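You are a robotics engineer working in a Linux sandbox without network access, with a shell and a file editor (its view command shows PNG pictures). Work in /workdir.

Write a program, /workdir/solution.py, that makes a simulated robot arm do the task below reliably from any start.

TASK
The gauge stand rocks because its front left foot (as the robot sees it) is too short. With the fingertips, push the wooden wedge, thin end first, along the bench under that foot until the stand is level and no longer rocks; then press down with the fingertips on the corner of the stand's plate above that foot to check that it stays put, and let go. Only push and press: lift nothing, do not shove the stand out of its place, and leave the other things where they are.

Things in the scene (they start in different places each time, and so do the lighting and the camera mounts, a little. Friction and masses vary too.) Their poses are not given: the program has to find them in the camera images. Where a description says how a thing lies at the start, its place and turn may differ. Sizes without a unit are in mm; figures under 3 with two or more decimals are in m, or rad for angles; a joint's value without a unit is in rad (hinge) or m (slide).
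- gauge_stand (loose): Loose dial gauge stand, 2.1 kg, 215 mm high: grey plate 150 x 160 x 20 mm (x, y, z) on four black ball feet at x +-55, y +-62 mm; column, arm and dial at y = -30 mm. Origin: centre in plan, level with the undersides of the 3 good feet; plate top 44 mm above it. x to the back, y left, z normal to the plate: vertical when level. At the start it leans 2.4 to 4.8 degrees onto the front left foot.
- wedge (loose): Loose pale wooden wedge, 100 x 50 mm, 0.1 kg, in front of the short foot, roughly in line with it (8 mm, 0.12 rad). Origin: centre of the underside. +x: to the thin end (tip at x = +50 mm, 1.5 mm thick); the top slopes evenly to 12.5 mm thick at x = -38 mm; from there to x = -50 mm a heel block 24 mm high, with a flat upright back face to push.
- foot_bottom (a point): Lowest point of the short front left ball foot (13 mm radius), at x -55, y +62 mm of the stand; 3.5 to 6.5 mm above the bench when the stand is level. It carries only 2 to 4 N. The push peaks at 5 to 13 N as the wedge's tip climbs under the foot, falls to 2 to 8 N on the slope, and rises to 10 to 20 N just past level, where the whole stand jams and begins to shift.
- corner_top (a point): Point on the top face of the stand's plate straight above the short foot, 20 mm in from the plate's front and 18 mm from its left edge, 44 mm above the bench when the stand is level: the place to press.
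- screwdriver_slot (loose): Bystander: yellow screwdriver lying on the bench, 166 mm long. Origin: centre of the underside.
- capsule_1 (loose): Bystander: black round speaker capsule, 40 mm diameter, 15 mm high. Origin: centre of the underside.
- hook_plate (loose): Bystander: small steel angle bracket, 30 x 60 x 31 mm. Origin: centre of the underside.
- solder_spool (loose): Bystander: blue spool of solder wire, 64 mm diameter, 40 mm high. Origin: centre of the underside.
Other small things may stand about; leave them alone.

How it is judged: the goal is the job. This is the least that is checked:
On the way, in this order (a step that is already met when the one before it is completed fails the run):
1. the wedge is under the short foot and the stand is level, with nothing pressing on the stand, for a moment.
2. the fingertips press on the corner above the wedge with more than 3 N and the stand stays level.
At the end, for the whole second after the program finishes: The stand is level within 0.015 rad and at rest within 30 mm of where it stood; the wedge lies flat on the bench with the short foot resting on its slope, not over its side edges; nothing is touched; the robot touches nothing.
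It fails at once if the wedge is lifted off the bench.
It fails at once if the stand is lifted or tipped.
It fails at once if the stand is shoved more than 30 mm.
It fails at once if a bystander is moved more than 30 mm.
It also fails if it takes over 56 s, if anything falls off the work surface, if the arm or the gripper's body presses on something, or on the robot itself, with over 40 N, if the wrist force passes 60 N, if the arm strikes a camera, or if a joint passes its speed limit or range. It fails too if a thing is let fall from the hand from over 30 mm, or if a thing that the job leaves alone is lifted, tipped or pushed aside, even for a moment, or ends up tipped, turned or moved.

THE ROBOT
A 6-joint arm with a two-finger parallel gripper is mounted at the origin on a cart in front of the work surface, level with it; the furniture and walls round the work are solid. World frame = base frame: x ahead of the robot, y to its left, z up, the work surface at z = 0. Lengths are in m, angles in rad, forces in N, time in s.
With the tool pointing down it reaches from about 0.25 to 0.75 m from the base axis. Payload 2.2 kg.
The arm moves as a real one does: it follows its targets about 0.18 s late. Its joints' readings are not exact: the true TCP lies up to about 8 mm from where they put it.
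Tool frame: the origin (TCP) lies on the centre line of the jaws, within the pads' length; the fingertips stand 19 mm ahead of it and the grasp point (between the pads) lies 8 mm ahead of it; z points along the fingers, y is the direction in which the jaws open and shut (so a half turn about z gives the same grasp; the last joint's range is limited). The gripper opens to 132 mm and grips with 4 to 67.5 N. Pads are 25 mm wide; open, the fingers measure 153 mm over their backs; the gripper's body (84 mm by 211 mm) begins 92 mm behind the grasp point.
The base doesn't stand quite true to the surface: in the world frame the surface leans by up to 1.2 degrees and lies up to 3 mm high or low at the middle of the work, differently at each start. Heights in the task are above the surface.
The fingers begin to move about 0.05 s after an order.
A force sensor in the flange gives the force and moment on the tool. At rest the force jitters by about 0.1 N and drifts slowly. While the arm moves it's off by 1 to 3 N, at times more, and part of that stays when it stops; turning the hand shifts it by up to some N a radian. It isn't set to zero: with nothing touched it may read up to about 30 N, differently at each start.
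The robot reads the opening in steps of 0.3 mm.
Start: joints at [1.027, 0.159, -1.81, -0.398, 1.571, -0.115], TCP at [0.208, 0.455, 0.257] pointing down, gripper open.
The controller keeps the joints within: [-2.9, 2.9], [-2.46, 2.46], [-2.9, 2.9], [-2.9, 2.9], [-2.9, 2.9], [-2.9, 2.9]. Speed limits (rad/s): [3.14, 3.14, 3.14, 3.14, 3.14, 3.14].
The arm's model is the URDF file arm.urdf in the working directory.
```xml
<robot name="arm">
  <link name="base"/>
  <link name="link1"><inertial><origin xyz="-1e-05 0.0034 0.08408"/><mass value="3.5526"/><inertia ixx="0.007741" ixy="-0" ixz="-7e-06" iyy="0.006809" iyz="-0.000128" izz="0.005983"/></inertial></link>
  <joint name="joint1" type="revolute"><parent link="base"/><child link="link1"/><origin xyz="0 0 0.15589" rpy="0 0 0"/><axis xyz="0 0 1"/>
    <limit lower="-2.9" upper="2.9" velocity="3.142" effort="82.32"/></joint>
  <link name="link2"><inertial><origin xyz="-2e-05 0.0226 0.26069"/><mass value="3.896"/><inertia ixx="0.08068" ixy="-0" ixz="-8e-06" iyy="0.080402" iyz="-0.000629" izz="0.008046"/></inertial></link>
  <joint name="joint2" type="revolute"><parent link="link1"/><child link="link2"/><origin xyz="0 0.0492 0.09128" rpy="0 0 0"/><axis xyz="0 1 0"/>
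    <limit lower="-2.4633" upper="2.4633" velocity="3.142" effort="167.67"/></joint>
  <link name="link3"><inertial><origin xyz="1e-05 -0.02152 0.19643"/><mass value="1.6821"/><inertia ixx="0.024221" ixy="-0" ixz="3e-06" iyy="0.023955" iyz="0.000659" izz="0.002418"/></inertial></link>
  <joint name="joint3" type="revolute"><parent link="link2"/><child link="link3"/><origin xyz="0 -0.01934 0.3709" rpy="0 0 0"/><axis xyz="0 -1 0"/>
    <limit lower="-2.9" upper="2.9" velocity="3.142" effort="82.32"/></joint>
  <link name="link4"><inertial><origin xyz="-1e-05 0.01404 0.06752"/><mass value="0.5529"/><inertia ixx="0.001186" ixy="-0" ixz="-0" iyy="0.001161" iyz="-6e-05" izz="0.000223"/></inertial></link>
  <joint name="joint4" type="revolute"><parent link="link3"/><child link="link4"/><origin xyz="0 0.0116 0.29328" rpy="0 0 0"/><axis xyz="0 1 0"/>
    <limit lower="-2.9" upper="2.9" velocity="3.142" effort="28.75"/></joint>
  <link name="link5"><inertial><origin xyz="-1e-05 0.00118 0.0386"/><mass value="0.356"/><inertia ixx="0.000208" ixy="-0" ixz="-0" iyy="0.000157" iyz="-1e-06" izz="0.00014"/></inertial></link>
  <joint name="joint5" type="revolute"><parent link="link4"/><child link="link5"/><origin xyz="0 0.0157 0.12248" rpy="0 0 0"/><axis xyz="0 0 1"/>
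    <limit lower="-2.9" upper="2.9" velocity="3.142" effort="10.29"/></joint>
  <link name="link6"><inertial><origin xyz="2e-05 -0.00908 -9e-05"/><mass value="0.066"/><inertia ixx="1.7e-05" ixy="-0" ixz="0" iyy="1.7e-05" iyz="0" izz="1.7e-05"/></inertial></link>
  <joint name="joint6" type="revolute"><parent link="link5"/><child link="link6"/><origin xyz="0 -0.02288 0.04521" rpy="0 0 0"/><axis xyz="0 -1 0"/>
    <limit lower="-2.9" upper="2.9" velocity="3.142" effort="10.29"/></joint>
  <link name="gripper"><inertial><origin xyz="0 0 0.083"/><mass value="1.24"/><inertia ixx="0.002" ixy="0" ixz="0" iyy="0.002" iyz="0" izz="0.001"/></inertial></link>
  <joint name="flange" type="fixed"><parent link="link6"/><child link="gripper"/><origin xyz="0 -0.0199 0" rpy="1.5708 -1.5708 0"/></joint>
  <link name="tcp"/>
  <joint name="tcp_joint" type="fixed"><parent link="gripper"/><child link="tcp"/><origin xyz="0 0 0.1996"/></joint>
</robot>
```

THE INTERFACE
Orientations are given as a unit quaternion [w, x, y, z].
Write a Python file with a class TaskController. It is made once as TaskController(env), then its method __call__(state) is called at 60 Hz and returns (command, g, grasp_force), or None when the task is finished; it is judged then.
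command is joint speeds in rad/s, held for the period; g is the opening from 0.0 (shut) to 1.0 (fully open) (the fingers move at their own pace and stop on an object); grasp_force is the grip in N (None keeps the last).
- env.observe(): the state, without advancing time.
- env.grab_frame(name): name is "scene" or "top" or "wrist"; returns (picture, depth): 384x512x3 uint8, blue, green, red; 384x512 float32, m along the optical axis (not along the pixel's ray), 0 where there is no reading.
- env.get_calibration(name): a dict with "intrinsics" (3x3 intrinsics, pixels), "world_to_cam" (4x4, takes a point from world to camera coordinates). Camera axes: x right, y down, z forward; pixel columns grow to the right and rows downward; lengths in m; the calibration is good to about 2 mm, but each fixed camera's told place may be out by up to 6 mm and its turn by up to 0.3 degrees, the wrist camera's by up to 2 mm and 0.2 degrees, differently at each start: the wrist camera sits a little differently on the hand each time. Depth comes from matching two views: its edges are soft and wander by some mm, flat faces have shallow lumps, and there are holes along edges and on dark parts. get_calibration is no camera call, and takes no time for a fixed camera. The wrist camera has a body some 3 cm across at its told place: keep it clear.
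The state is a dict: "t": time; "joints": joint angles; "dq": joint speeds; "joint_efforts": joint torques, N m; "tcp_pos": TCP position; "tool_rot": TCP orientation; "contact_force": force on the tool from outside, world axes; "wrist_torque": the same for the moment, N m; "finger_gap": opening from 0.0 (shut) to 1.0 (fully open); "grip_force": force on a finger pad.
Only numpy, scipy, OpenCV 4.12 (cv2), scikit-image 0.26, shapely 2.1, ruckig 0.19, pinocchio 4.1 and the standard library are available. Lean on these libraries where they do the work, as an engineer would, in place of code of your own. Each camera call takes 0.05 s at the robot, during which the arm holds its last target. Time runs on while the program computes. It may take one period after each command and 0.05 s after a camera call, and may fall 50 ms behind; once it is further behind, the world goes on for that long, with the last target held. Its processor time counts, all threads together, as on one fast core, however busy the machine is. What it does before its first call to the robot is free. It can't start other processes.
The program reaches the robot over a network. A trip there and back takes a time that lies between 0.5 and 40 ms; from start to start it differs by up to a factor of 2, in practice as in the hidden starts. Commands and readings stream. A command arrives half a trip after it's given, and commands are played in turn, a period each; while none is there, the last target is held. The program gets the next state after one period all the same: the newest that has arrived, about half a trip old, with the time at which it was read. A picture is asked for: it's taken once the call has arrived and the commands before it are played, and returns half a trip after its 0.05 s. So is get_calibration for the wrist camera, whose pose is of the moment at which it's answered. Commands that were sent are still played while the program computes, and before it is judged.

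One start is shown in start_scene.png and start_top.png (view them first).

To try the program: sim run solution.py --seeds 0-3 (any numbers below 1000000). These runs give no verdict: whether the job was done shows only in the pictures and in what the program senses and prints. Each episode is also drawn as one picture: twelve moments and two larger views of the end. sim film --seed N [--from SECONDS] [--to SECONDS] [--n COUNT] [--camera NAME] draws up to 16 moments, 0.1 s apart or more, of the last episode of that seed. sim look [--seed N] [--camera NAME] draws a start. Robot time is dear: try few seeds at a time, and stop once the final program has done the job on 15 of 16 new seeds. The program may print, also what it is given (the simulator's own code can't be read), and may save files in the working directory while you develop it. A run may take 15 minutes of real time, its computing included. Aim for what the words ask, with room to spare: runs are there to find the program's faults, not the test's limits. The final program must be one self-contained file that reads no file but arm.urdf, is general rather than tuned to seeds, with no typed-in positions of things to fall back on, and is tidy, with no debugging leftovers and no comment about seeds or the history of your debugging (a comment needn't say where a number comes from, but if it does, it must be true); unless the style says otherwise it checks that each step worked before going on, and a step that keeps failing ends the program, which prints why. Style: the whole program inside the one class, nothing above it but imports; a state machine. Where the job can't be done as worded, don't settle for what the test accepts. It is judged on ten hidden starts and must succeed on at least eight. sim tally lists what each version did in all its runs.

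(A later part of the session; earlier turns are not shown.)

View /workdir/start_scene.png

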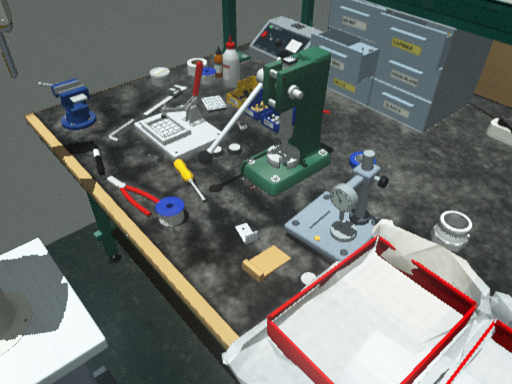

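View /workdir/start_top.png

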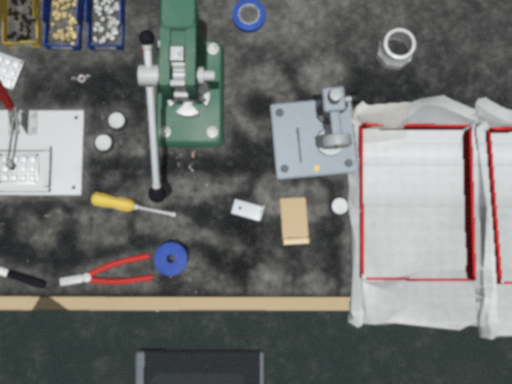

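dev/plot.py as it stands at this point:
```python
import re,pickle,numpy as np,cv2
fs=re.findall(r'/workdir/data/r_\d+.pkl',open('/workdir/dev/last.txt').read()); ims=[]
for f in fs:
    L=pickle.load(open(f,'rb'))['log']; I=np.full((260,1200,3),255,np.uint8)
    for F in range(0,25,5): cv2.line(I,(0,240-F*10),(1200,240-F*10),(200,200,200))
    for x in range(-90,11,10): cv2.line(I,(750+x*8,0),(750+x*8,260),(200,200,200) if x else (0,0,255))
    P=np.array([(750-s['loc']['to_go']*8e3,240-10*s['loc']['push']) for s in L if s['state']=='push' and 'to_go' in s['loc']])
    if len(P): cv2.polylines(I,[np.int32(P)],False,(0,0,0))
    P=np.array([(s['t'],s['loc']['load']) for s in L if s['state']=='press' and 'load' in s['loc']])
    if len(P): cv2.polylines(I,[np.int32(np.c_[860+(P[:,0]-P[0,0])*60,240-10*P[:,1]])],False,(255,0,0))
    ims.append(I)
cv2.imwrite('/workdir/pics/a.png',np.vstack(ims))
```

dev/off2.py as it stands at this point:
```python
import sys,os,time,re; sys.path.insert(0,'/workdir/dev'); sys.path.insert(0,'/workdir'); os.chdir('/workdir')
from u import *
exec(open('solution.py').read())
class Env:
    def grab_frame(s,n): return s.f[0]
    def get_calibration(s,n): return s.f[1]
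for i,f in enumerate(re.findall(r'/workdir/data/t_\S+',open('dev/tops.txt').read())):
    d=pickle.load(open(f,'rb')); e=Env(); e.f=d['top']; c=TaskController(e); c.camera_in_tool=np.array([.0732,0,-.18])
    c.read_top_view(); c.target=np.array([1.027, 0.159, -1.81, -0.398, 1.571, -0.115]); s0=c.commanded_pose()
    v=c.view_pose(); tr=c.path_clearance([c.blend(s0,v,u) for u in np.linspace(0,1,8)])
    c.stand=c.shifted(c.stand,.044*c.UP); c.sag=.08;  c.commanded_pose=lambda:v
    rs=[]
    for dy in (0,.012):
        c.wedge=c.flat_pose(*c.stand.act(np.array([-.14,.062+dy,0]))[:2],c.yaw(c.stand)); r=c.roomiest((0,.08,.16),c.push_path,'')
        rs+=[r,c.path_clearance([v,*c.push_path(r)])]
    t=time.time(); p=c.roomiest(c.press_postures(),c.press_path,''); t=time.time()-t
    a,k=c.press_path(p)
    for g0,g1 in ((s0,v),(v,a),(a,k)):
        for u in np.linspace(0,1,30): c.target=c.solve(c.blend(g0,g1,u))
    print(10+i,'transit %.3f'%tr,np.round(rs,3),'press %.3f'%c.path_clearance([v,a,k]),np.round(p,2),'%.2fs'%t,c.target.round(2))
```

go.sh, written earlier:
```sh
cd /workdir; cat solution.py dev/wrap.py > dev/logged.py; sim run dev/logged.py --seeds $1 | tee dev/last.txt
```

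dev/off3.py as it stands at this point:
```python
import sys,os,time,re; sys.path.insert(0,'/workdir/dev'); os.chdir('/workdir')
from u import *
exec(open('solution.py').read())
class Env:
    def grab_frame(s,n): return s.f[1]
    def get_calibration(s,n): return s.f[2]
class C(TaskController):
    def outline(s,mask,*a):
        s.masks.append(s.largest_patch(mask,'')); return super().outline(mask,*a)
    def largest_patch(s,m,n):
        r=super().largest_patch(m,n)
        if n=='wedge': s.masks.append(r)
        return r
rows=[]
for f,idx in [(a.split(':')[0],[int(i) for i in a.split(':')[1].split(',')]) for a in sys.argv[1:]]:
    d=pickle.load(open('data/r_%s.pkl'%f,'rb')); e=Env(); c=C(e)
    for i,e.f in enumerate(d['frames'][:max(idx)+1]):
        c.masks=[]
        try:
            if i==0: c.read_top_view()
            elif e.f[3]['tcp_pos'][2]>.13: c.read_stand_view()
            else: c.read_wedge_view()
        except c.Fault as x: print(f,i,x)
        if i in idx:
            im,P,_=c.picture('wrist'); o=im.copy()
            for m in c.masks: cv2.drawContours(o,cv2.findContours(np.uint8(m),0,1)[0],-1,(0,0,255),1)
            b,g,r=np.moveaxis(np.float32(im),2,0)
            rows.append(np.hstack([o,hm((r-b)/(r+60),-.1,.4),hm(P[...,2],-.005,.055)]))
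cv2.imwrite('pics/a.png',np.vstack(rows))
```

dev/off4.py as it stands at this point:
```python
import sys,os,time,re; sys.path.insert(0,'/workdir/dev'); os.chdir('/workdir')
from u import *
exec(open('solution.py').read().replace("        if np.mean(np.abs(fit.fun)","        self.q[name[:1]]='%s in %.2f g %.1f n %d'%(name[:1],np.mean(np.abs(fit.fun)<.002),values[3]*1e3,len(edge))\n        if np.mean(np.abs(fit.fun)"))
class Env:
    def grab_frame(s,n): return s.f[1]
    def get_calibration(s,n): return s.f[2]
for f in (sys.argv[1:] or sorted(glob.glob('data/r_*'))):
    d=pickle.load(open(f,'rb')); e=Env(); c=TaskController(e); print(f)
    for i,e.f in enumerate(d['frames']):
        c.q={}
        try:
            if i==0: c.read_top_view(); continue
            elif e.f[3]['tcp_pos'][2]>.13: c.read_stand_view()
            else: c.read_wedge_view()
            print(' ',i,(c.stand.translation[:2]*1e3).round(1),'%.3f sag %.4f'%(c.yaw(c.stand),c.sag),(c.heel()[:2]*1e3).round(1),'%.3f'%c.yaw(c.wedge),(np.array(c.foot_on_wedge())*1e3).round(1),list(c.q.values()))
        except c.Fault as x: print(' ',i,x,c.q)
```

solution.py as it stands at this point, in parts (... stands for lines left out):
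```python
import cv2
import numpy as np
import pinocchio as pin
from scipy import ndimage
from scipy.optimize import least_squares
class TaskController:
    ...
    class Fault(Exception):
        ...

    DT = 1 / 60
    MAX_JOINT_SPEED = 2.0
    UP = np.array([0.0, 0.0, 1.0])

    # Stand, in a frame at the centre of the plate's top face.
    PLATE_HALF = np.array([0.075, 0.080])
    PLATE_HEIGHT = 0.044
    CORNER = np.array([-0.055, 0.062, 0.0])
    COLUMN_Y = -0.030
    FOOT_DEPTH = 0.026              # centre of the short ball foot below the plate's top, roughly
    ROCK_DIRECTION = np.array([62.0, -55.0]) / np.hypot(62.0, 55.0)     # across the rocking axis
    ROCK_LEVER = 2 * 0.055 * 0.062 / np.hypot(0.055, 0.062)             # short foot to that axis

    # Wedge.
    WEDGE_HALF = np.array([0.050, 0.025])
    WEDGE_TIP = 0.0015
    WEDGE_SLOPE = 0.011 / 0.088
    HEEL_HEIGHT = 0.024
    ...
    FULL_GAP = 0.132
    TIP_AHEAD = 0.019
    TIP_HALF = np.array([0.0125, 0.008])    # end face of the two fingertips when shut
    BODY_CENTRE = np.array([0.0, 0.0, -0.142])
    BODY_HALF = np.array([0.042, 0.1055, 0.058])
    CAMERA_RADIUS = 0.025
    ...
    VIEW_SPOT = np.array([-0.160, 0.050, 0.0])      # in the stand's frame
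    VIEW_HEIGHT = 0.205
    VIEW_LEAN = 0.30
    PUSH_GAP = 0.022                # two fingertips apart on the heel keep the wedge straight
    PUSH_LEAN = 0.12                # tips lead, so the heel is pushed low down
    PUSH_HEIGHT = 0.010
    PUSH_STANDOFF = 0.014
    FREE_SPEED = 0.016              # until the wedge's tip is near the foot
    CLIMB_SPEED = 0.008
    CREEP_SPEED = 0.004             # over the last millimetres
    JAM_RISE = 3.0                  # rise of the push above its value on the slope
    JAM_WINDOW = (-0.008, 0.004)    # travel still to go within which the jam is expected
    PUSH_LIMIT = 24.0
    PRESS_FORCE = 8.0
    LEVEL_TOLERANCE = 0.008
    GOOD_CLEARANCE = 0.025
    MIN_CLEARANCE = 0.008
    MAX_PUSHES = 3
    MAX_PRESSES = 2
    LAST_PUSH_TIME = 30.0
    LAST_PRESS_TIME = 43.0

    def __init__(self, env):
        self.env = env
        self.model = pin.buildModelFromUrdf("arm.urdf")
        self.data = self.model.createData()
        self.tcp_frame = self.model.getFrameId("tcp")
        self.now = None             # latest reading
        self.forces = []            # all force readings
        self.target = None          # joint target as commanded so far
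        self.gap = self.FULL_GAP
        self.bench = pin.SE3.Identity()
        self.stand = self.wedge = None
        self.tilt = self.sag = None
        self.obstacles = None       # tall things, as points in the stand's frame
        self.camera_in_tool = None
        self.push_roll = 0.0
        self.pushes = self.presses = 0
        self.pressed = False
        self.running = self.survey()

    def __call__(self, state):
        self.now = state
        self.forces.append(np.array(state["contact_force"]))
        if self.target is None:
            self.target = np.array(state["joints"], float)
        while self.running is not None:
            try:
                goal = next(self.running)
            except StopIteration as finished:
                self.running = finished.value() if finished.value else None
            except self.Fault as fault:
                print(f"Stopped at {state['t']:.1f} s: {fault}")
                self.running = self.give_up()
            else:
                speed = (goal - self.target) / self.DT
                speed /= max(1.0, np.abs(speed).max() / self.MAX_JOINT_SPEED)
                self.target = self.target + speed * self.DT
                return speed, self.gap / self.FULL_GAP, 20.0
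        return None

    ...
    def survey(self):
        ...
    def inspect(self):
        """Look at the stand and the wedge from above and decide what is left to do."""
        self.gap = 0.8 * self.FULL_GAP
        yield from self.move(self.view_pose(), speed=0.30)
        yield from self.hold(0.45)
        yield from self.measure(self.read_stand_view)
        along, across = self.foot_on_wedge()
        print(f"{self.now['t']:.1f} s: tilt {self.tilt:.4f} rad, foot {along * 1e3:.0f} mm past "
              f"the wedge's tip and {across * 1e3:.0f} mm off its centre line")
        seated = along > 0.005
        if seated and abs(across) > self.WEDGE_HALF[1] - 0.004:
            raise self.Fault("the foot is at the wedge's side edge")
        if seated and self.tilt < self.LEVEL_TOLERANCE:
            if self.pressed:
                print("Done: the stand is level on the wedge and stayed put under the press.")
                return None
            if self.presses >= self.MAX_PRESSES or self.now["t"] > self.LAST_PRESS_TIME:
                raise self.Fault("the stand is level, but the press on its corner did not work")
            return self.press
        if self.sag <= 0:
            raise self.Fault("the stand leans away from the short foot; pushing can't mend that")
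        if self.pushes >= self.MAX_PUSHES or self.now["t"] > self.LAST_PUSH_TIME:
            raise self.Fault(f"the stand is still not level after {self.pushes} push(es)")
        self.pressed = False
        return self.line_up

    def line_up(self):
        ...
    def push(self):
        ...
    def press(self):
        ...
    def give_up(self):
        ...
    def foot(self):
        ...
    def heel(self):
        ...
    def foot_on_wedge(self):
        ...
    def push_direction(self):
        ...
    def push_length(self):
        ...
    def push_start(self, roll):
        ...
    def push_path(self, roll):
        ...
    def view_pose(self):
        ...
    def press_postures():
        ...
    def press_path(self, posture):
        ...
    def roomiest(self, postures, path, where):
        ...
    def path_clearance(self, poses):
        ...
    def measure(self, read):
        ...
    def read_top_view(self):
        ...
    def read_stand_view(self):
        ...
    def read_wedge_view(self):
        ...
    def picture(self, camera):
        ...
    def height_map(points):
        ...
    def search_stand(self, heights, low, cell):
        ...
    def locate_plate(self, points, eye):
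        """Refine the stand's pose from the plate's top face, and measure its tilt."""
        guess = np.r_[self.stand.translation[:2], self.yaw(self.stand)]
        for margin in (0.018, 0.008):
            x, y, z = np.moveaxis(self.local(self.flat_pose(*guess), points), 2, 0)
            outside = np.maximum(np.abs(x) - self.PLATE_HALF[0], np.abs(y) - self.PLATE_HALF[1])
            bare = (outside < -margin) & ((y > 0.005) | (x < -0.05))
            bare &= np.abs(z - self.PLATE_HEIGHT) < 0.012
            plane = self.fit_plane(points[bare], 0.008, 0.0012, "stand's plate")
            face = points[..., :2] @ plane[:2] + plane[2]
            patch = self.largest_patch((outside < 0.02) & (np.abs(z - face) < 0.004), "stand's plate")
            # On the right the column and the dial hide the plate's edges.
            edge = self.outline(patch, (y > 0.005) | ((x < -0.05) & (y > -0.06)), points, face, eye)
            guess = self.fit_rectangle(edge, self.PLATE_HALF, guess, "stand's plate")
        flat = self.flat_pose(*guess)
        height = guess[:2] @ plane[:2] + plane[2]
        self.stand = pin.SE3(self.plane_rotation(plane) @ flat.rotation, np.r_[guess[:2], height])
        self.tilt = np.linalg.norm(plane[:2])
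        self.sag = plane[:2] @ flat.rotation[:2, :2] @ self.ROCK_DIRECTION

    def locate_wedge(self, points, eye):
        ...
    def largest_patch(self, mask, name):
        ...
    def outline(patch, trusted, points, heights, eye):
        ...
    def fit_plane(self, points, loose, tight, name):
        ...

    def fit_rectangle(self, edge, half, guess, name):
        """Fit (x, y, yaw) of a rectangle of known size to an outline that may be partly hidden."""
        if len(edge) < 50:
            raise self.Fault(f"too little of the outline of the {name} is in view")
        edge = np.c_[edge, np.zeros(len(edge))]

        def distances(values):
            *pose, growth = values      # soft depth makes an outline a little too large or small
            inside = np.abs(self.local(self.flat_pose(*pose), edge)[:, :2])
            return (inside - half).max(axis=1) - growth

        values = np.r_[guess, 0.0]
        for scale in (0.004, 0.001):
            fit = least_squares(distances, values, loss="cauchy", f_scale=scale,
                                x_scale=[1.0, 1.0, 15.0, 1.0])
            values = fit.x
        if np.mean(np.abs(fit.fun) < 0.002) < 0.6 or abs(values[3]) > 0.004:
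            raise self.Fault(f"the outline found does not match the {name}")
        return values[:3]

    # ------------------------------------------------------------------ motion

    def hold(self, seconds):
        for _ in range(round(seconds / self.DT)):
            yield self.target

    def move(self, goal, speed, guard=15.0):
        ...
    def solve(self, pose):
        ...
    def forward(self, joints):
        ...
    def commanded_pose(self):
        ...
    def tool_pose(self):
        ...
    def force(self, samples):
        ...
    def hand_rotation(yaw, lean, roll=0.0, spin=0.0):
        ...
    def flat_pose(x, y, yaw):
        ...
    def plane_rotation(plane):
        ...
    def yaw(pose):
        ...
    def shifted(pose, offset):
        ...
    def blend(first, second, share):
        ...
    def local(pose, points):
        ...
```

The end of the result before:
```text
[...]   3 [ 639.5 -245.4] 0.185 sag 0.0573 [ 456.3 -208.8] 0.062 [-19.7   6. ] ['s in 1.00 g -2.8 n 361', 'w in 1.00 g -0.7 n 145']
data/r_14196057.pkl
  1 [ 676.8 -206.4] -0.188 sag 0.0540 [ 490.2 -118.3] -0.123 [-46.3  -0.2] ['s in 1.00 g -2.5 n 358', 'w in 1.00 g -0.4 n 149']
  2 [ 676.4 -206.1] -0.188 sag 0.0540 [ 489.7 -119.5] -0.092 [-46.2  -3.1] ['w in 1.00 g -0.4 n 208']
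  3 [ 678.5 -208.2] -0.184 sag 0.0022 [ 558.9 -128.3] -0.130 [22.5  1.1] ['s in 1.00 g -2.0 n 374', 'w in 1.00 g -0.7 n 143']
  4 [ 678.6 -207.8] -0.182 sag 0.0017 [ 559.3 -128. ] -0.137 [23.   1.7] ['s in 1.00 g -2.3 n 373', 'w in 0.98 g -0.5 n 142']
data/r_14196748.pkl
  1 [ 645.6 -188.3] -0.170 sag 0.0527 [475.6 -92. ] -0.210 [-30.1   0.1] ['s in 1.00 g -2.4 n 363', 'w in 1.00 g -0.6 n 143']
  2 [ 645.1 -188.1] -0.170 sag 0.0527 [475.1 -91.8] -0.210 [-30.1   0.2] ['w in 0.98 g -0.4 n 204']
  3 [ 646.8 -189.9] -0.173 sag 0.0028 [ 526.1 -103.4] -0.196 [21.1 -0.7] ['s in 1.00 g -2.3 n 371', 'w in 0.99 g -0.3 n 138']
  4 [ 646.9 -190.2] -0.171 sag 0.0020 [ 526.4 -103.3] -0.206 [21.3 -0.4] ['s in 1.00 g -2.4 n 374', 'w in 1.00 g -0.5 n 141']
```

```bash
cd /workdir; sed -i 's/abs(values\[3\]) > 0.004/abs(values[3]) > 0.005/; s/JAM_WINDOW = (-0.008, 0.004)/JAM_WINDOW = (-0.009, 0.004)/' solution.py; bash dev/go.sh 22,28,11,35; python dev/plot.py; python dev/off2.py | cut -c1-90 | sed -n '1,12p'
```

View /workdir/pics/a.png

```text
seed 22: ran (25.32 s, 0.49 s of it while the program computed)
  peaks (forces smoothed over 0.04 s; joint_speed as a share of its limit): {'wrist_N': 17.29, 'joint_speed': 0.53}
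  printed:
      stand [ 0.6394 -0.2455  0.041 ] 0.189 sag 0.0580 wedge [ 0.5064 -0.2047] 0.094
    3.7 s: tilt 0.0580 rad, foot -19 mm past the wedge's tip and 3 mm off its centre line
      posture behind the wedge 0.0 room 0.068
      close view shift [-0.4  0.1  0. ] -0.012 track [ 0.9 -0.9  1.3]
    14.3 s: push ended at the jam, 10.4 N, +1.7 mm from the expected place
      stand [ 0.64   -0.2456  0.0411] 0.191 sag 0.0023 wedge [ 0.5511 -0.199 ] 0.109
    16.8 s: tilt 0.0025 rad, foot 26 mm past the wedge's tip and 1 mm off its centre line
      posture over the corner [0.4 0.  0.5] room 0.025
    21.9 s: pressed with 7.2 N, corner gave 0.43 mm
      stand [ 0.6383 -0.2446  0.0412] 0.192 sag 0.0026 wedge [ 0.5511 -0.1992] 0.104
    24.0 s: tilt 0.0026 rad, foot 28 mm past the wedge's tip and 3 mm off its centre line
    Done: the stand is level on the wedge and stayed put under the press.
    /workdir/data/r_14283844.pkl
seed 28: ran (29.87 s, 0.45 s of it while the program computed)
  peaks (forces smoothed over 0.04 s; joint_speed as a share of its limit): {'wrist_N': 16.58, 'joint_speed': 0.6}
  printed:
      stand [ 0.5688 -0.1895  0.041 ] 0.335 sag 0.0747 wedge [ 0.4021 -0.1881] 0.319
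    3.5 s: tilt 0.0747 rad, foot -54 mm past the wedge's tip and 6 mm off its centre line
      posture behind the wedge 0.0 room 0.049
      close view shift [-0.5  0.3  0. ] 0.015 track [ 1.  -0.8  1.1]
    17.4 s: push ended at the jam, 8.3 N, +0.3 mm from the expected place
      stand [ 0.5692 -0.1899  0.0412] 0.326 sag 0.0013 wedge [ 0.4861 -0.154 ] 0.369
    19.8 s: tilt 0.0013 rad, foot 38 mm past the wedge's tip and 1 mm off its centre line
      posture over the corner [ 0.1  -0.15  1.  ] room 0.026
    25.8 s: pressed with 8.2 N, corner gave 0.25 mm
      stand [ 0.5694 -0.1902  0.0411] 0.329 sag 0.0010 wedge [ 0.4867 -0.1544] 0.361
    28.6 s: tilt 0.0011 rad, foot 38 mm past the wedge's tip and 1 mm off its centre line
    Done: the stand is level on the wedge and stayed put under the press.
    /workdir/data/r_14285451.pkl
seed 11: ran (25.92 s, 0.47 s of it while the program computed)
  peaks (forces smoothed over 0.04 s; joint_speed as a share of its limit): {'wrist_N': 14.48, 'joint_speed': 0.5}
  printed:
      stand [ 0.5774 -0.1893  0.0411] -0.187 sag 0.0457 wedge [ 0.4636 -0.1137] -0.076
    3.3 s: tilt 0.0457 rad, foot -22 mm past the wedge's tip and 0 mm off its centre line
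      posture behind the wedge 0.0 room 0.039
      close view shift [0.6 0.1 0. ] -0.006 track [ 1.2 -0.4  1.1]
    13.6 s: push ended at the jam, 6.9 N, +4.2 mm from the expected place
      stand [ 0.5781 -0.1897  0.0413] -0.188 sag 0.0018 wedge [ 0.5051 -0.1164] -0.073
    16.0 s: tilt 0.0019 rad, foot 19 mm past the wedge's tip and 0 mm off its centre line
      posture over the corner [0.1  0.   1.25] room 0.026
    21.5 s: pressed with 8.2 N, corner gave 0.23 mm
      stand [ 0.5782 -0.1906  0.0412] -0.188 sag 0.0005 wedge [ 0.5051 -0.1167] -0.081
    24.6 s: tilt 0.0008 rad, foot 19 mm past the wedge's tip and -0 mm off its centre line
    Done: the stand is level on the wedge and stayed put under the press.
    /workdir/data/r_14284368.pkl
seed 35: ran (28.96 s, 0.45 s of it while the program computed)
  peaks (forces smoothed over 0.04 s; joint_speed as a share of its limit): {'wrist_N': 16.65, 'joint_speed': 0.51}
  printed:
      stand [ 0.6618 -0.2131  0.041 ] 0.361 sag 0.0438 wedge [ 0.4908 -0.2151] 0.448
    3.7 s: tilt 0.0438 rad, foot -56 mm past the wedge's tip and -7 mm off its centre line
      posture behind the wedge 0.0 room 0.074
      close view shift [-0.3 -0.1  0. ] -0.012 track [ 0.8 -0.5  1.1]
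    16.1 s: push ended at the jam, 10.3 N, +3.2 mm from the expected place
      stand [ 0.6675 -0.2155  0.0411] 0.365 sag 0.0026 wedge [ 0.56   -0.1885] 0.404
    18.4 s: tilt 0.0026 rad, foot 14 mm past the wedge's tip and -3 mm off its centre line
      posture over the corner [0.1  0.   1.25] room 0.026
    24.5 s: pressed with 7.8 N, corner gave 0.24 mm
      stand [ 0.6634 -0.2135  0.0411] 0.363 sag 0.0023 wedge [ 0.56   -0.1888] 0.392
    27.6 s: tilt 0.0026 rad, foot 17 mm past the wedge's tip and 1 mm off its centre line
    Done: the stand is level on the wedge and stayed put under the press.
    /workdir/data/r_14285797.pkl
seed 11 drawn, picture: /workdir/pics/film_46_11.png
seed 22 drawn, picture: /workdir/pics/film_46_22.png
seed 28 drawn, picture: /workdir/pics/film_46_28.png
seed 35 drawn, picture: /workdir/pics/film_46_35.png
4 run
10 transit 0.160 [0.    0.05  0.    0.057] press 0.028 [0.25 0.   1.  ] 0.06s [-0.44  0.7 
11 transit 0.161 [0.    0.031 0.08  0.032] press 0.030 [0.1 0.  1. ] 0.03s [-0.32  0.65 -2
12 transit 0.096 [0.08  0.035 0.16  0.035] press 0.027 [ 0.55  0.   -1.5 ] 0.44s [-0.3   0
13 transit 0.161 [0.    0.055 0.    0.061] press 0.028 [0.25 0.   1.  ] 0.10s [-0.39  0.74
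14 transit 0.158 [0.    0.055 0.    0.056] press 0.027 [0.25 0.   1.  ] 0.11s [-0.35  0.75
15 transit 0.159 [0.    0.055 0.    0.061] press 0.028 [0.4 0.  0.5] 0.05s [-0.54  0.73 -2
16 transit 0.158 [0.    0.055 0.    0.051] press 0.026 [0.25 0.   1.  ] 0.11s [-0.36  0.72
17 transit 0.157 [0.    0.049 0.    0.057] press 0.030 [0.4 0.  0.5] 0.11s [-0.45  0.78 -1
18 transit 0.156 [0.    0.044 0.    0.052] press 0.026 [0.25 0.   1.  ] 0.06s [-0.42  0.68
19 transit 0.134 [0.08  0.031 0.16  0.031] press 0.032 [0.55 0.   0.25] 0.19s [-0.3   0.91
20 transit 0.157 [0.    0.05  0.    0.058] press 0.025 [0.25 0.   0.75] 0.03s [-0.51  0.63
21 transit 0.160 [0.    0.055 0.    0.062] press 0.025 [ 0.1  -0.15  0.75] 0.07s [-0.32  0
```

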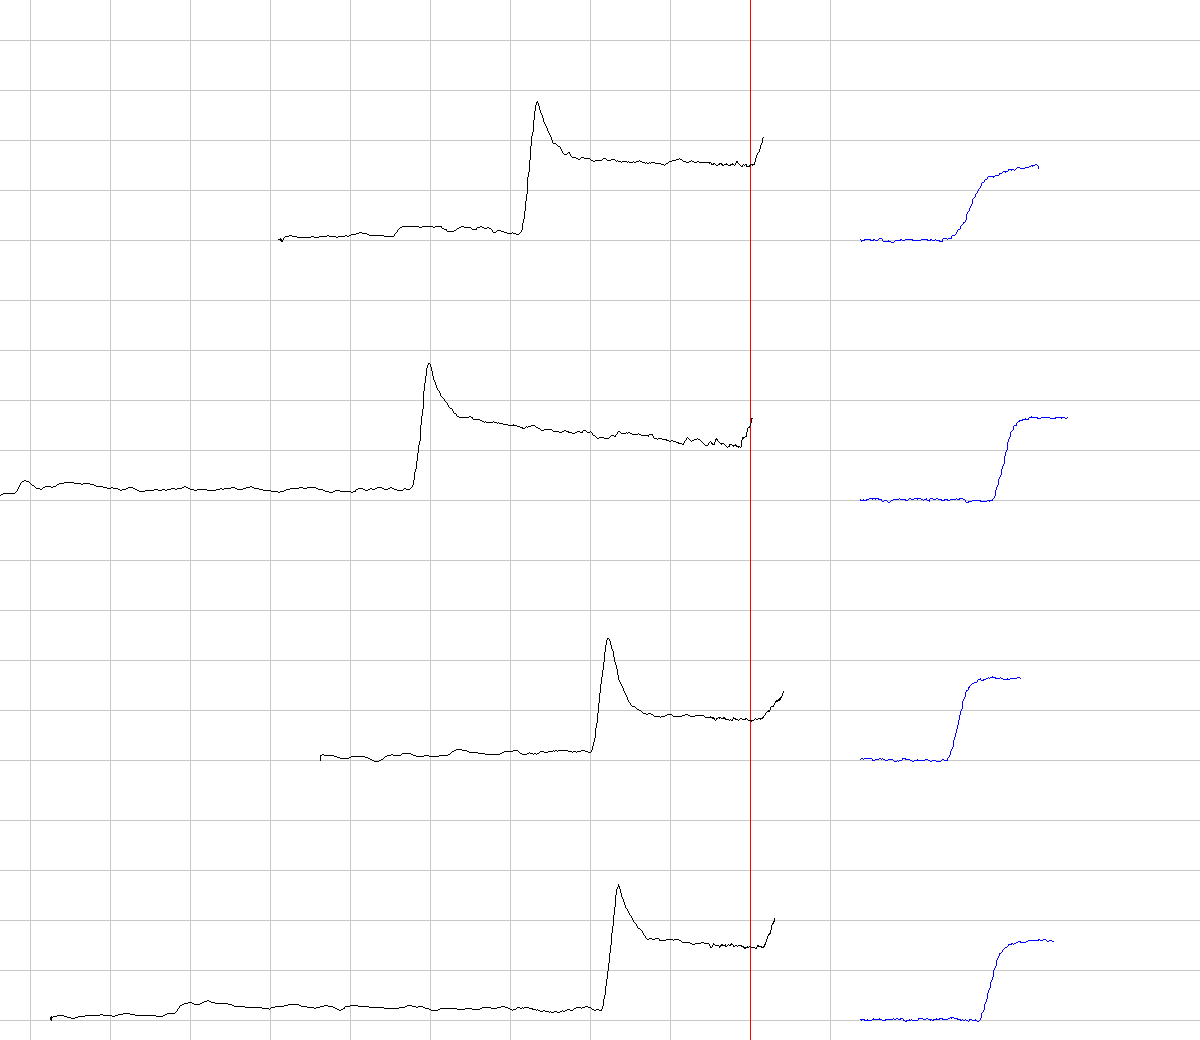

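```bash
cd /workdir; python dev/off4.py data/r_14285797.pkl data/r_14283844.pkl data/r_14285451.pkl; sed -i "s/im,P,_=c.picture('wrist')/P,_=c.picture('wrist'); im=e.f[1][0]/; s/s.masks.append(s.largest_patch(mask,''))/s.masks.append(mask)/" dev/off3.py; python dev/off3.py 14285797:1,3 14285451:1
```

View /workdir/pics/a.png

```text
data/r_14285797.pkl
  1 [ 661.8 -213.1] 0.361 sag 0.0438 [ 445.7 -236.8] 0.448 [-56.4  -6.6] ['s in 1.00 g -2.7 n 345', 'w in 1.00 g -0.6 n 134']
  2 [ 661.5 -213.2] 0.361 sag 0.0438 [ 445.2 -236.4] 0.436 [-56.5  -5.4] ['w in 1.00 g -0.4 n 206']
  3 [ 667.5 -215.5] 0.365 sag 0.0026 [ 514.  -208.2] 0.404 [14.2 -3. ] ['s in 1.00 g 0.6 n 277', 'w in 1.00 g -0.5 n 133']
  4 [ 663.4 -213.5] 0.363 sag 0.0023 [ 513.8 -207.9] 0.392 [17.   1.2] ['s in 1.00 g -2.6 n 348', 'w in 0.99 g -0.8 n 127']
data/r_14283844.pkl
  1 [ 639.4 -245.5] 0.189 sag 0.0580 [ 456.6 -209.4] 0.094 [-19.3   2.5] ['s in 1.00 g -2.6 n 341', 'w in 0.99 g -0.6 n 134']
  2 [ 639.  -245.4] 0.189 sag 0.0580 [ 456.1 -208.7] 0.082 [-19.3   3.3] ['w in 1.00 g -0.4 n 213']
  3 the outline found does not match the stand's plate {'s': 's in 1.00 g 109.1 n 275'}
  4 [ 640.  -245.6] 0.191 sag 0.0023 [ 501.4 -204.4] 0.109 [26.5  1.2] ['s in 1.00 g -3.6 n 281', 'w in 0.99 g -0.5 n 123']
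  5 [ 638.3 -244.6] 0.192 sag 0.0026 [ 501.4 -204.4] 0.104 [28.2  2.7] ['s in 1.00 g -4.8 n 274', 'w in 0.99 g -0.5 n 121']
data/r_14285451.pkl
  1 [ 568.8 -189.5] 0.335 sag 0.0747 [ 354.6 -203.7] 0.319 [-53.6   6.2] ['s in 1.00 g -2.2 n 344', 'w in 0.99 g -0.6 n 139']
  2 [ 568.3 -189.2] 0.335 sag 0.0747 [ 354.4 -204.1] 0.334 [-53.7   4.6] ['w in 1.00 g -0.5 n 212']
  3 [ 569.2 -189.9] 0.326 sag 0.0013 [ 439.4 -172. ] 0.369 [37.7  0.8] ['s in 0.99 g -3.9 n 279', 'w in 0.99 g -0.9 n 101']
  4 [ 569.4 -190.2] 0.329 sag 0.0010 [ 439.9 -172.1] 0.361 [38.2  1. ] ['s in 1.00 g -3.6 n 280', 'w in 0.99 g -0.7 n 101']
```

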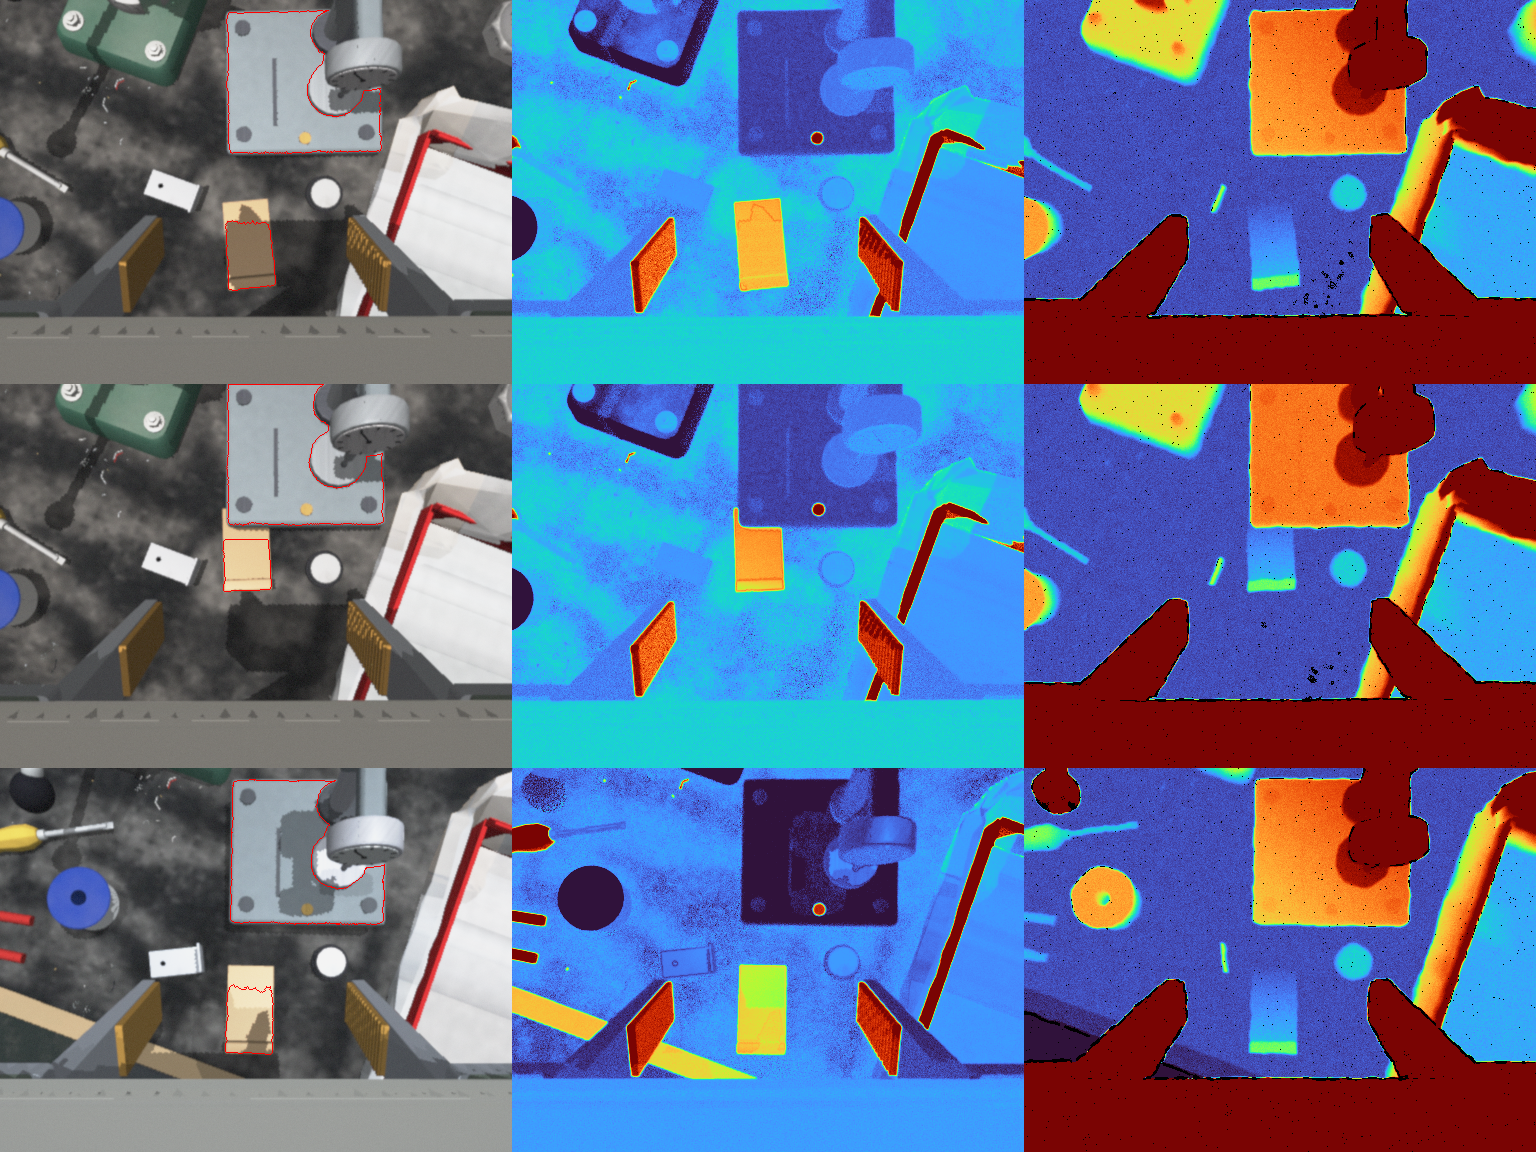

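```bash
cd /workdir; python - <<'E'
s=open('solution.py').read()
def rep(a,b):
    global s
    assert s.count(a)==1,a
    s=s.replace(a,b)
def between(a,b,new):
    global s
    i=s.index(a); j=s.index(b,i); s=s[:i]+new+s[j:]
rep('''    PLATE_HEIGHT = 0.044
''','''    PLATE_FACE_HALF = PLATE_HALF - 0.0025       # soft depth edges make the top face look smaller
    PLATE_HEIGHT = 0.044
''')
rep("self.fit_rectangle(edge, self.PLATE_HALF,","self.fit_rectangle(edge, self.PLATE_FACE_HALF,")
between("        def distances(values)","    # ------------------------------------------------------------------ motion",'''        def distances(pose):
            return (np.abs(self.local(self.flat_pose(*pose), edge)[:, :2]) - half).max(axis=1)

        for scale in (0.004, 0.0015):
            fit = least_squares(distances, guess, loss="cauchy", f_scale=scale,
                                x_scale=[1.0, 1.0, 15.0])
            guess = fit.x
        if np.mean(np.abs(fit.fun) < 0.0025) < 0.6:
            raise self.Fault(f"the outline found does not match the {name}")
        return guess

''')
rep("LAST_PRESS_TIME = 43.0","LAST_PRESS_TIME = 42.0")
rep('''                self.running = self.give_up()
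''','''                self.running = None if self.failed else self.give_up()
                self.failed = True
''')
rep("        self.pressed = False\n        self.running","        self.pressed = self.failed = False\n        self.running")
rep("        self.tilt = self.sag = None\n","        self.tilt = None            # angle between the stand's plate and the bench\n        self.sag = None             # the part of it that is towards the short foot\n")
open('solution.py','w').write(s)
E
sed -i 's/,values\[3\]\*1e3,/,0,/' dev/off4.py; python dev/off4.py | cut -c1-150 | tail -48
cat solution.py dev/wrap.py - > dev/short.py <<'E'
    def push_length(s):
        return super().push_length()-(0.019 if s.pushes<=1 and s.running.__name__=='push' else 0)
E
sim run dev/short.py --seeds 3
```

```text
  1 [ 657.2 -199.9] 0.370 sag 0.0518 [ 452.3 -210. ] 0.393 [-40.7  -6.8] ['s in 1.00 g 0.0 n 366', 'w in 1.00 g 0.0 n 148']
  2 [ 657.6 -199.8] 0.370 sag 0.0518 [ 452.3 -208.9] 0.371 [-40.9  -4.8] ['w in 1.00 g 0.0 n 213']
  3 [ 659.1 -200.5] 0.362 sag -0.0009 [ 516.1 -189.9] 0.323 [25.2  4.4] ['s in 1.00 g 0.0 n 373', 'w in 0.99 g 0.0 n 139']
  4 [ 659.4 -200.4] 0.362 sag -0.0015 [ 516.4 -189.9] 0.326 [25.1  4.3] ['s in 1.00 g 0.0 n 378', 'w in 1.00 g 0.0 n 141']
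data/r_14030230.pkl
  1 [ 661.9 -223.2] -0.086 sag 0.0713 [ 483.6 -142.3] -0.110 [-31.3  -1.4] ['s in 1.00 g 0.0 n 358', 'w in 0.96 g 0.0 n 152']
  2 [ 661.5 -222.7] -0.086 sag 0.0713 [ 483.1 -141.8] -0.111 [-31.3  -1.4] ['w in 0.99 g 0.0 n 208']
  3 [ 664.4 -225. ] -0.102 sag -0.0021 [ 556.9 -152.8] -0.133 [40.8  3. ] ['s in 0.99 g 0.0 n 375', 'w in 0.98 g 0.0 n 107']
  4 [ 664.7 -225.2] -0.106 sag -0.0021 [ 556.7 -152.8] -0.121 [40.1  2.3] ['s in 1.00 g 0.0 n 373', 'w in 0.98 g 0.0 n 108']
data/r_14180812.pkl
  1 the wedge's heel was not found {'s': 's in 1.00 g 0.0 n 365'}
  2 the wedge's heel was not found {'s': 's in 1.00 g 0.0 n 365'}
  3 the wedge's heel was not found {'s': 's in 1.00 g 0.0 n 365'}
data/r_14181307.pkl
  1 [ 639.7 -245.9] 0.188 sag 0.0573 [ 457.3 -209.2] 0.083 [-19.    3.2] ['s in 1.00 g 0.0 n 362', 'w in 0.96 g 0.0 n 141']
  2 [ 639.9 -245.6] 0.193 sag 0.0567 [ 457. -209.] 0.077 [-19.    3.7] ['s in 1.00 g 0.0 n 361', 'w in 0.98 g 0.0 n 148']
  3 [ 639.7 -245.7] 0.187 sag 0.0573 [ 457.  -208.7] 0.062 [-19.1   5.5] ['s in 1.00 g 0.0 n 363', 'w in 0.98 g 0.0 n 145']
data/r_14196057.pkl
  1 [ 676.8 -206.5] -0.188 sag 0.0540 [ 490.5 -118.2] -0.133 [-45.9   1. ] ['s in 1.00 g 0.0 n 358', 'w in 1.00 g 0.0 n 149']
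  2 [ 676.6 -205.8] -0.188 sag 0.0540 [ 490.1 -119.6] -0.090 [-45.9  -3. ] ['w in 0.99 g 0.0 n 208']
  3 [ 678.4 -207.7] -0.186 sag 0.0020 [ 559.6 -128.5] -0.132 [23.3  1.9] ['s in 1.00 g 0.0 n 372', 'w in 0.99 g 0.0 n 143']
  4 [ 678.6 -207.6] -0.183 sag 0.0017 [ 559.9 -128.1] -0.143 [23.6  2.3] ['s in 1.00 g 0.0 n 373', 'w in 0.99 g 0.0 n 142']
data/r_14196748.pkl
  1 [ 645.6 -188.3] -0.171 sag 0.0527 [476.1 -92.2] -0.211 [-29.6   0.4] ['s in 1.00 g 0.0 n 363', 'w in 0.99 g 0.0 n 143']
  2 [ 645.  -187.9] -0.171 sag 0.0527 [475.5 -91.8] -0.211 [-29.6   0.4] ['w in 0.98 g 0.0 n 204']
  3 [ 646.8 -189.8] -0.174 sag 0.0027 [ 526.4 -103.5] -0.194 [21.5 -0.6] ['s in 1.00 g 0.0 n 371', 'w in 0.99 g 0.0 n 138']
  4 [ 646.9 -190.1] -0.171 sag 0.0020 [ 526.9 -103.3] -0.206 [21.8 -0.4] ['s in 1.00 g 0.0 n 374', 'w in 1.00 g 0.0 n 141']
data/r_14283844.pkl
  1 [ 639.5 -245.6] 0.190 sag 0.0580 [ 457.2 -209.4] 0.098 [-18.8   1.9] ['s in 1.00 g 0.0 n 341', 'w in 0.96 g 0.0 n 134']
  2 [ 638.9 -245.7] 0.190 sag 0.0580 [ 456.5 -208.7] 0.081 [-18.7   3. ] ['w in 1.00 g 0.0 n 213']
  3 [ 641.3 -246.5] 0.185 sag 0.0011 [ 501.8 -204.8] 0.125 [25.4 -0.2] ['s in 1.00 g 0.0 n 276', 'w in 0.98 g 0.0 n 126']
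  4 [ 641.3 -246.5] 0.191 sag 0.0022 [ 501.8 -204.4] 0.113 [25.8 -0.1] ['s in 0.99 g 0.0 n 282', 'w in 0.98 g 0.0 n 126']
  5 [ 640.9 -246.5] 0.191 sag 0.0024 [ 501.8 -204.4] 0.107 [26.2  0.4] ['s in 1.00 g 0.0 n 277', 'w in 0.97 g 0.0 n 125']
data/r_14284368.pkl
  1 [ 577.4 -189.4] -0.187 sag 0.0457 [ 414.3 -110. ] -0.074 [-21.7  -0.3] ['s in 1.00 g 0.0 n 343', 'w in 0.96 g 0.0 n 138']
  2 [ 577.8 -189.3] -0.187 sag 0.0457 [ 414.7 -109.4] -0.083 [-21.7   0.4] ['w in 0.99 g 0.0 n 210']
  3 [ 578.5 -190.3] -0.189 sag 0.0017 [ 456.  -112.6] -0.076 [19.7 -0.5] ['s in 1.00 g 0.0 n 277', 'w in 0.98 g 0.0 n 125']
  4 [ 578.2 -190.6] -0.188 sag 0.0005 [ 455.6 -112.7] -0.081 [19.6 -0.2] ['s in 1.00 g 0.0 n 284', 'w in 1.00 g 0.0 n 129']
data/r_14285451.pkl
  1 [ 568.6 -189.3] 0.333 sag 0.0747 [ 355.1 -203.4] 0.314 [-53.    7.1] ['s in 1.00 g 0.0 n 344', 'w in 0.99 g 0.0 n 139']
  2 [ 567.9 -188.8] 0.333 sag 0.0747 [ 354.8 -204. ] 0.337 [-53.1   4.7] ['w in 1.00 g 0.0 n 212']
  3 [ 570.9 -190.8] 0.327 sag 0.0011 [ 440.3 -171.7] 0.366 [37.4 -0.5] ['s in 0.99 g 0.0 n 281', 'w in 0.97 g 0.0 n 103']
  4 [ 570.8 -190.9] 0.330 sag 0.0011 [ 440.5 -171.9] 0.358 [37.9  0. ] ['s in 0.99 g 0.0 n 284', 'w in 0.95 g 0.0 n 103']
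data/r_14285797.pkl
  1 [ 662.  -213.3] 0.363 sag 0.0437 [ 446.4 -236.6] 0.452 [-55.7  -7.4] ['s in 1.00 g 0.0 n 345', 'w in 1.00 g 0.0 n 134']
  2 [ 661.5 -213.6] 0.363 sag 0.0437 [ 445.6 -236.2] 0.434 [-55.8  -5.5] ['w in 1.00 g 0.0 n 206']
  3 [ 663.5 -213.7] 0.365 sag 0.0026 [ 514.4 -207.9] 0.403 [17.6  0.3] ['s in 1.00 g 0.0 n 278', 'w in 0.98 g 0.0 n 133']
  4 [ 663.5 -213.6] 0.364 sag 0.0023 [ 514.6 -207.6] 0.395 [17.9  0.9] ['s in 1.00 g 0.0 n 348', 'w in 0.94 g 0.0 n 127']
seed 3: ran (36.86 s, 0.43 s of it while the program computed)
  peaks (forces smoothed over 0.04 s; joint_speed as a share of its limit): {'wrist_N': 21.37, 'joint_speed': 0.58}
  printed:
      stand [ 0.5953 -0.2088  0.0409] 0.323 sag 0.0649 wedge [ 0.4441 -0.195 ] 0.282
    3.6 s: tilt 0.0649 rad, foot -35 mm past the wedge's tip and 3 mm off its centre line
      posture behind the wedge 0.0 room 0.059
      close view shift [ 0.4 -0.3  0. ] 0.002 track [ 1.  -0.8  1.2]
    16.4 s: push ended without the jam, 8.1 N, +9.0 mm from the expected place
      stand [ 0.5969 -0.2094  0.041 ] 0.319 sag 0.0193 wedge [ 0.497  -0.1782] 0.287
    18.8 s: tilt 0.0193 rad, foot 20 mm past the wedge's tip and 2 mm off its centre line
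      posture behind the wedge 0.0 room 0.060
      close view shift [0.1 0.6 0. ] 0.026 track [ 1.  -1.2  1.7]
    25.4 s: push ended at the jam, 12.2 N, -0.1 mm from the expected place
      stand [ 0.5976 -0.2095  0.041 ] 0.32 sag 0.0018 wedge [ 0.508  -0.1759] 0.279
    27.7 s: tilt 0.0018 rad, foot 31 mm past the wedge's tip and 3 mm off its centre line
      posture over the corner [0.4 0.  0.5] room 0.027
    33.4 s: pressed with 7.7 N, corner gave 0.53 mm
      stand [ 0.5974 -0.2097  0.0411] 0.321 sag 0.0019 wedge [ 0.5079 -0.1761] 0.273
    35.5 s: tilt 0.0021 rad, foot 31 mm past the wedge's tip and 3 mm off its centre line
    Done: the stand is level on the wedge and stayed put under the press.
    /workdir/data/r_14377605.pkl
seed 3 drawn, picture: /workdir/pics/film_47_3.png
1 run
```

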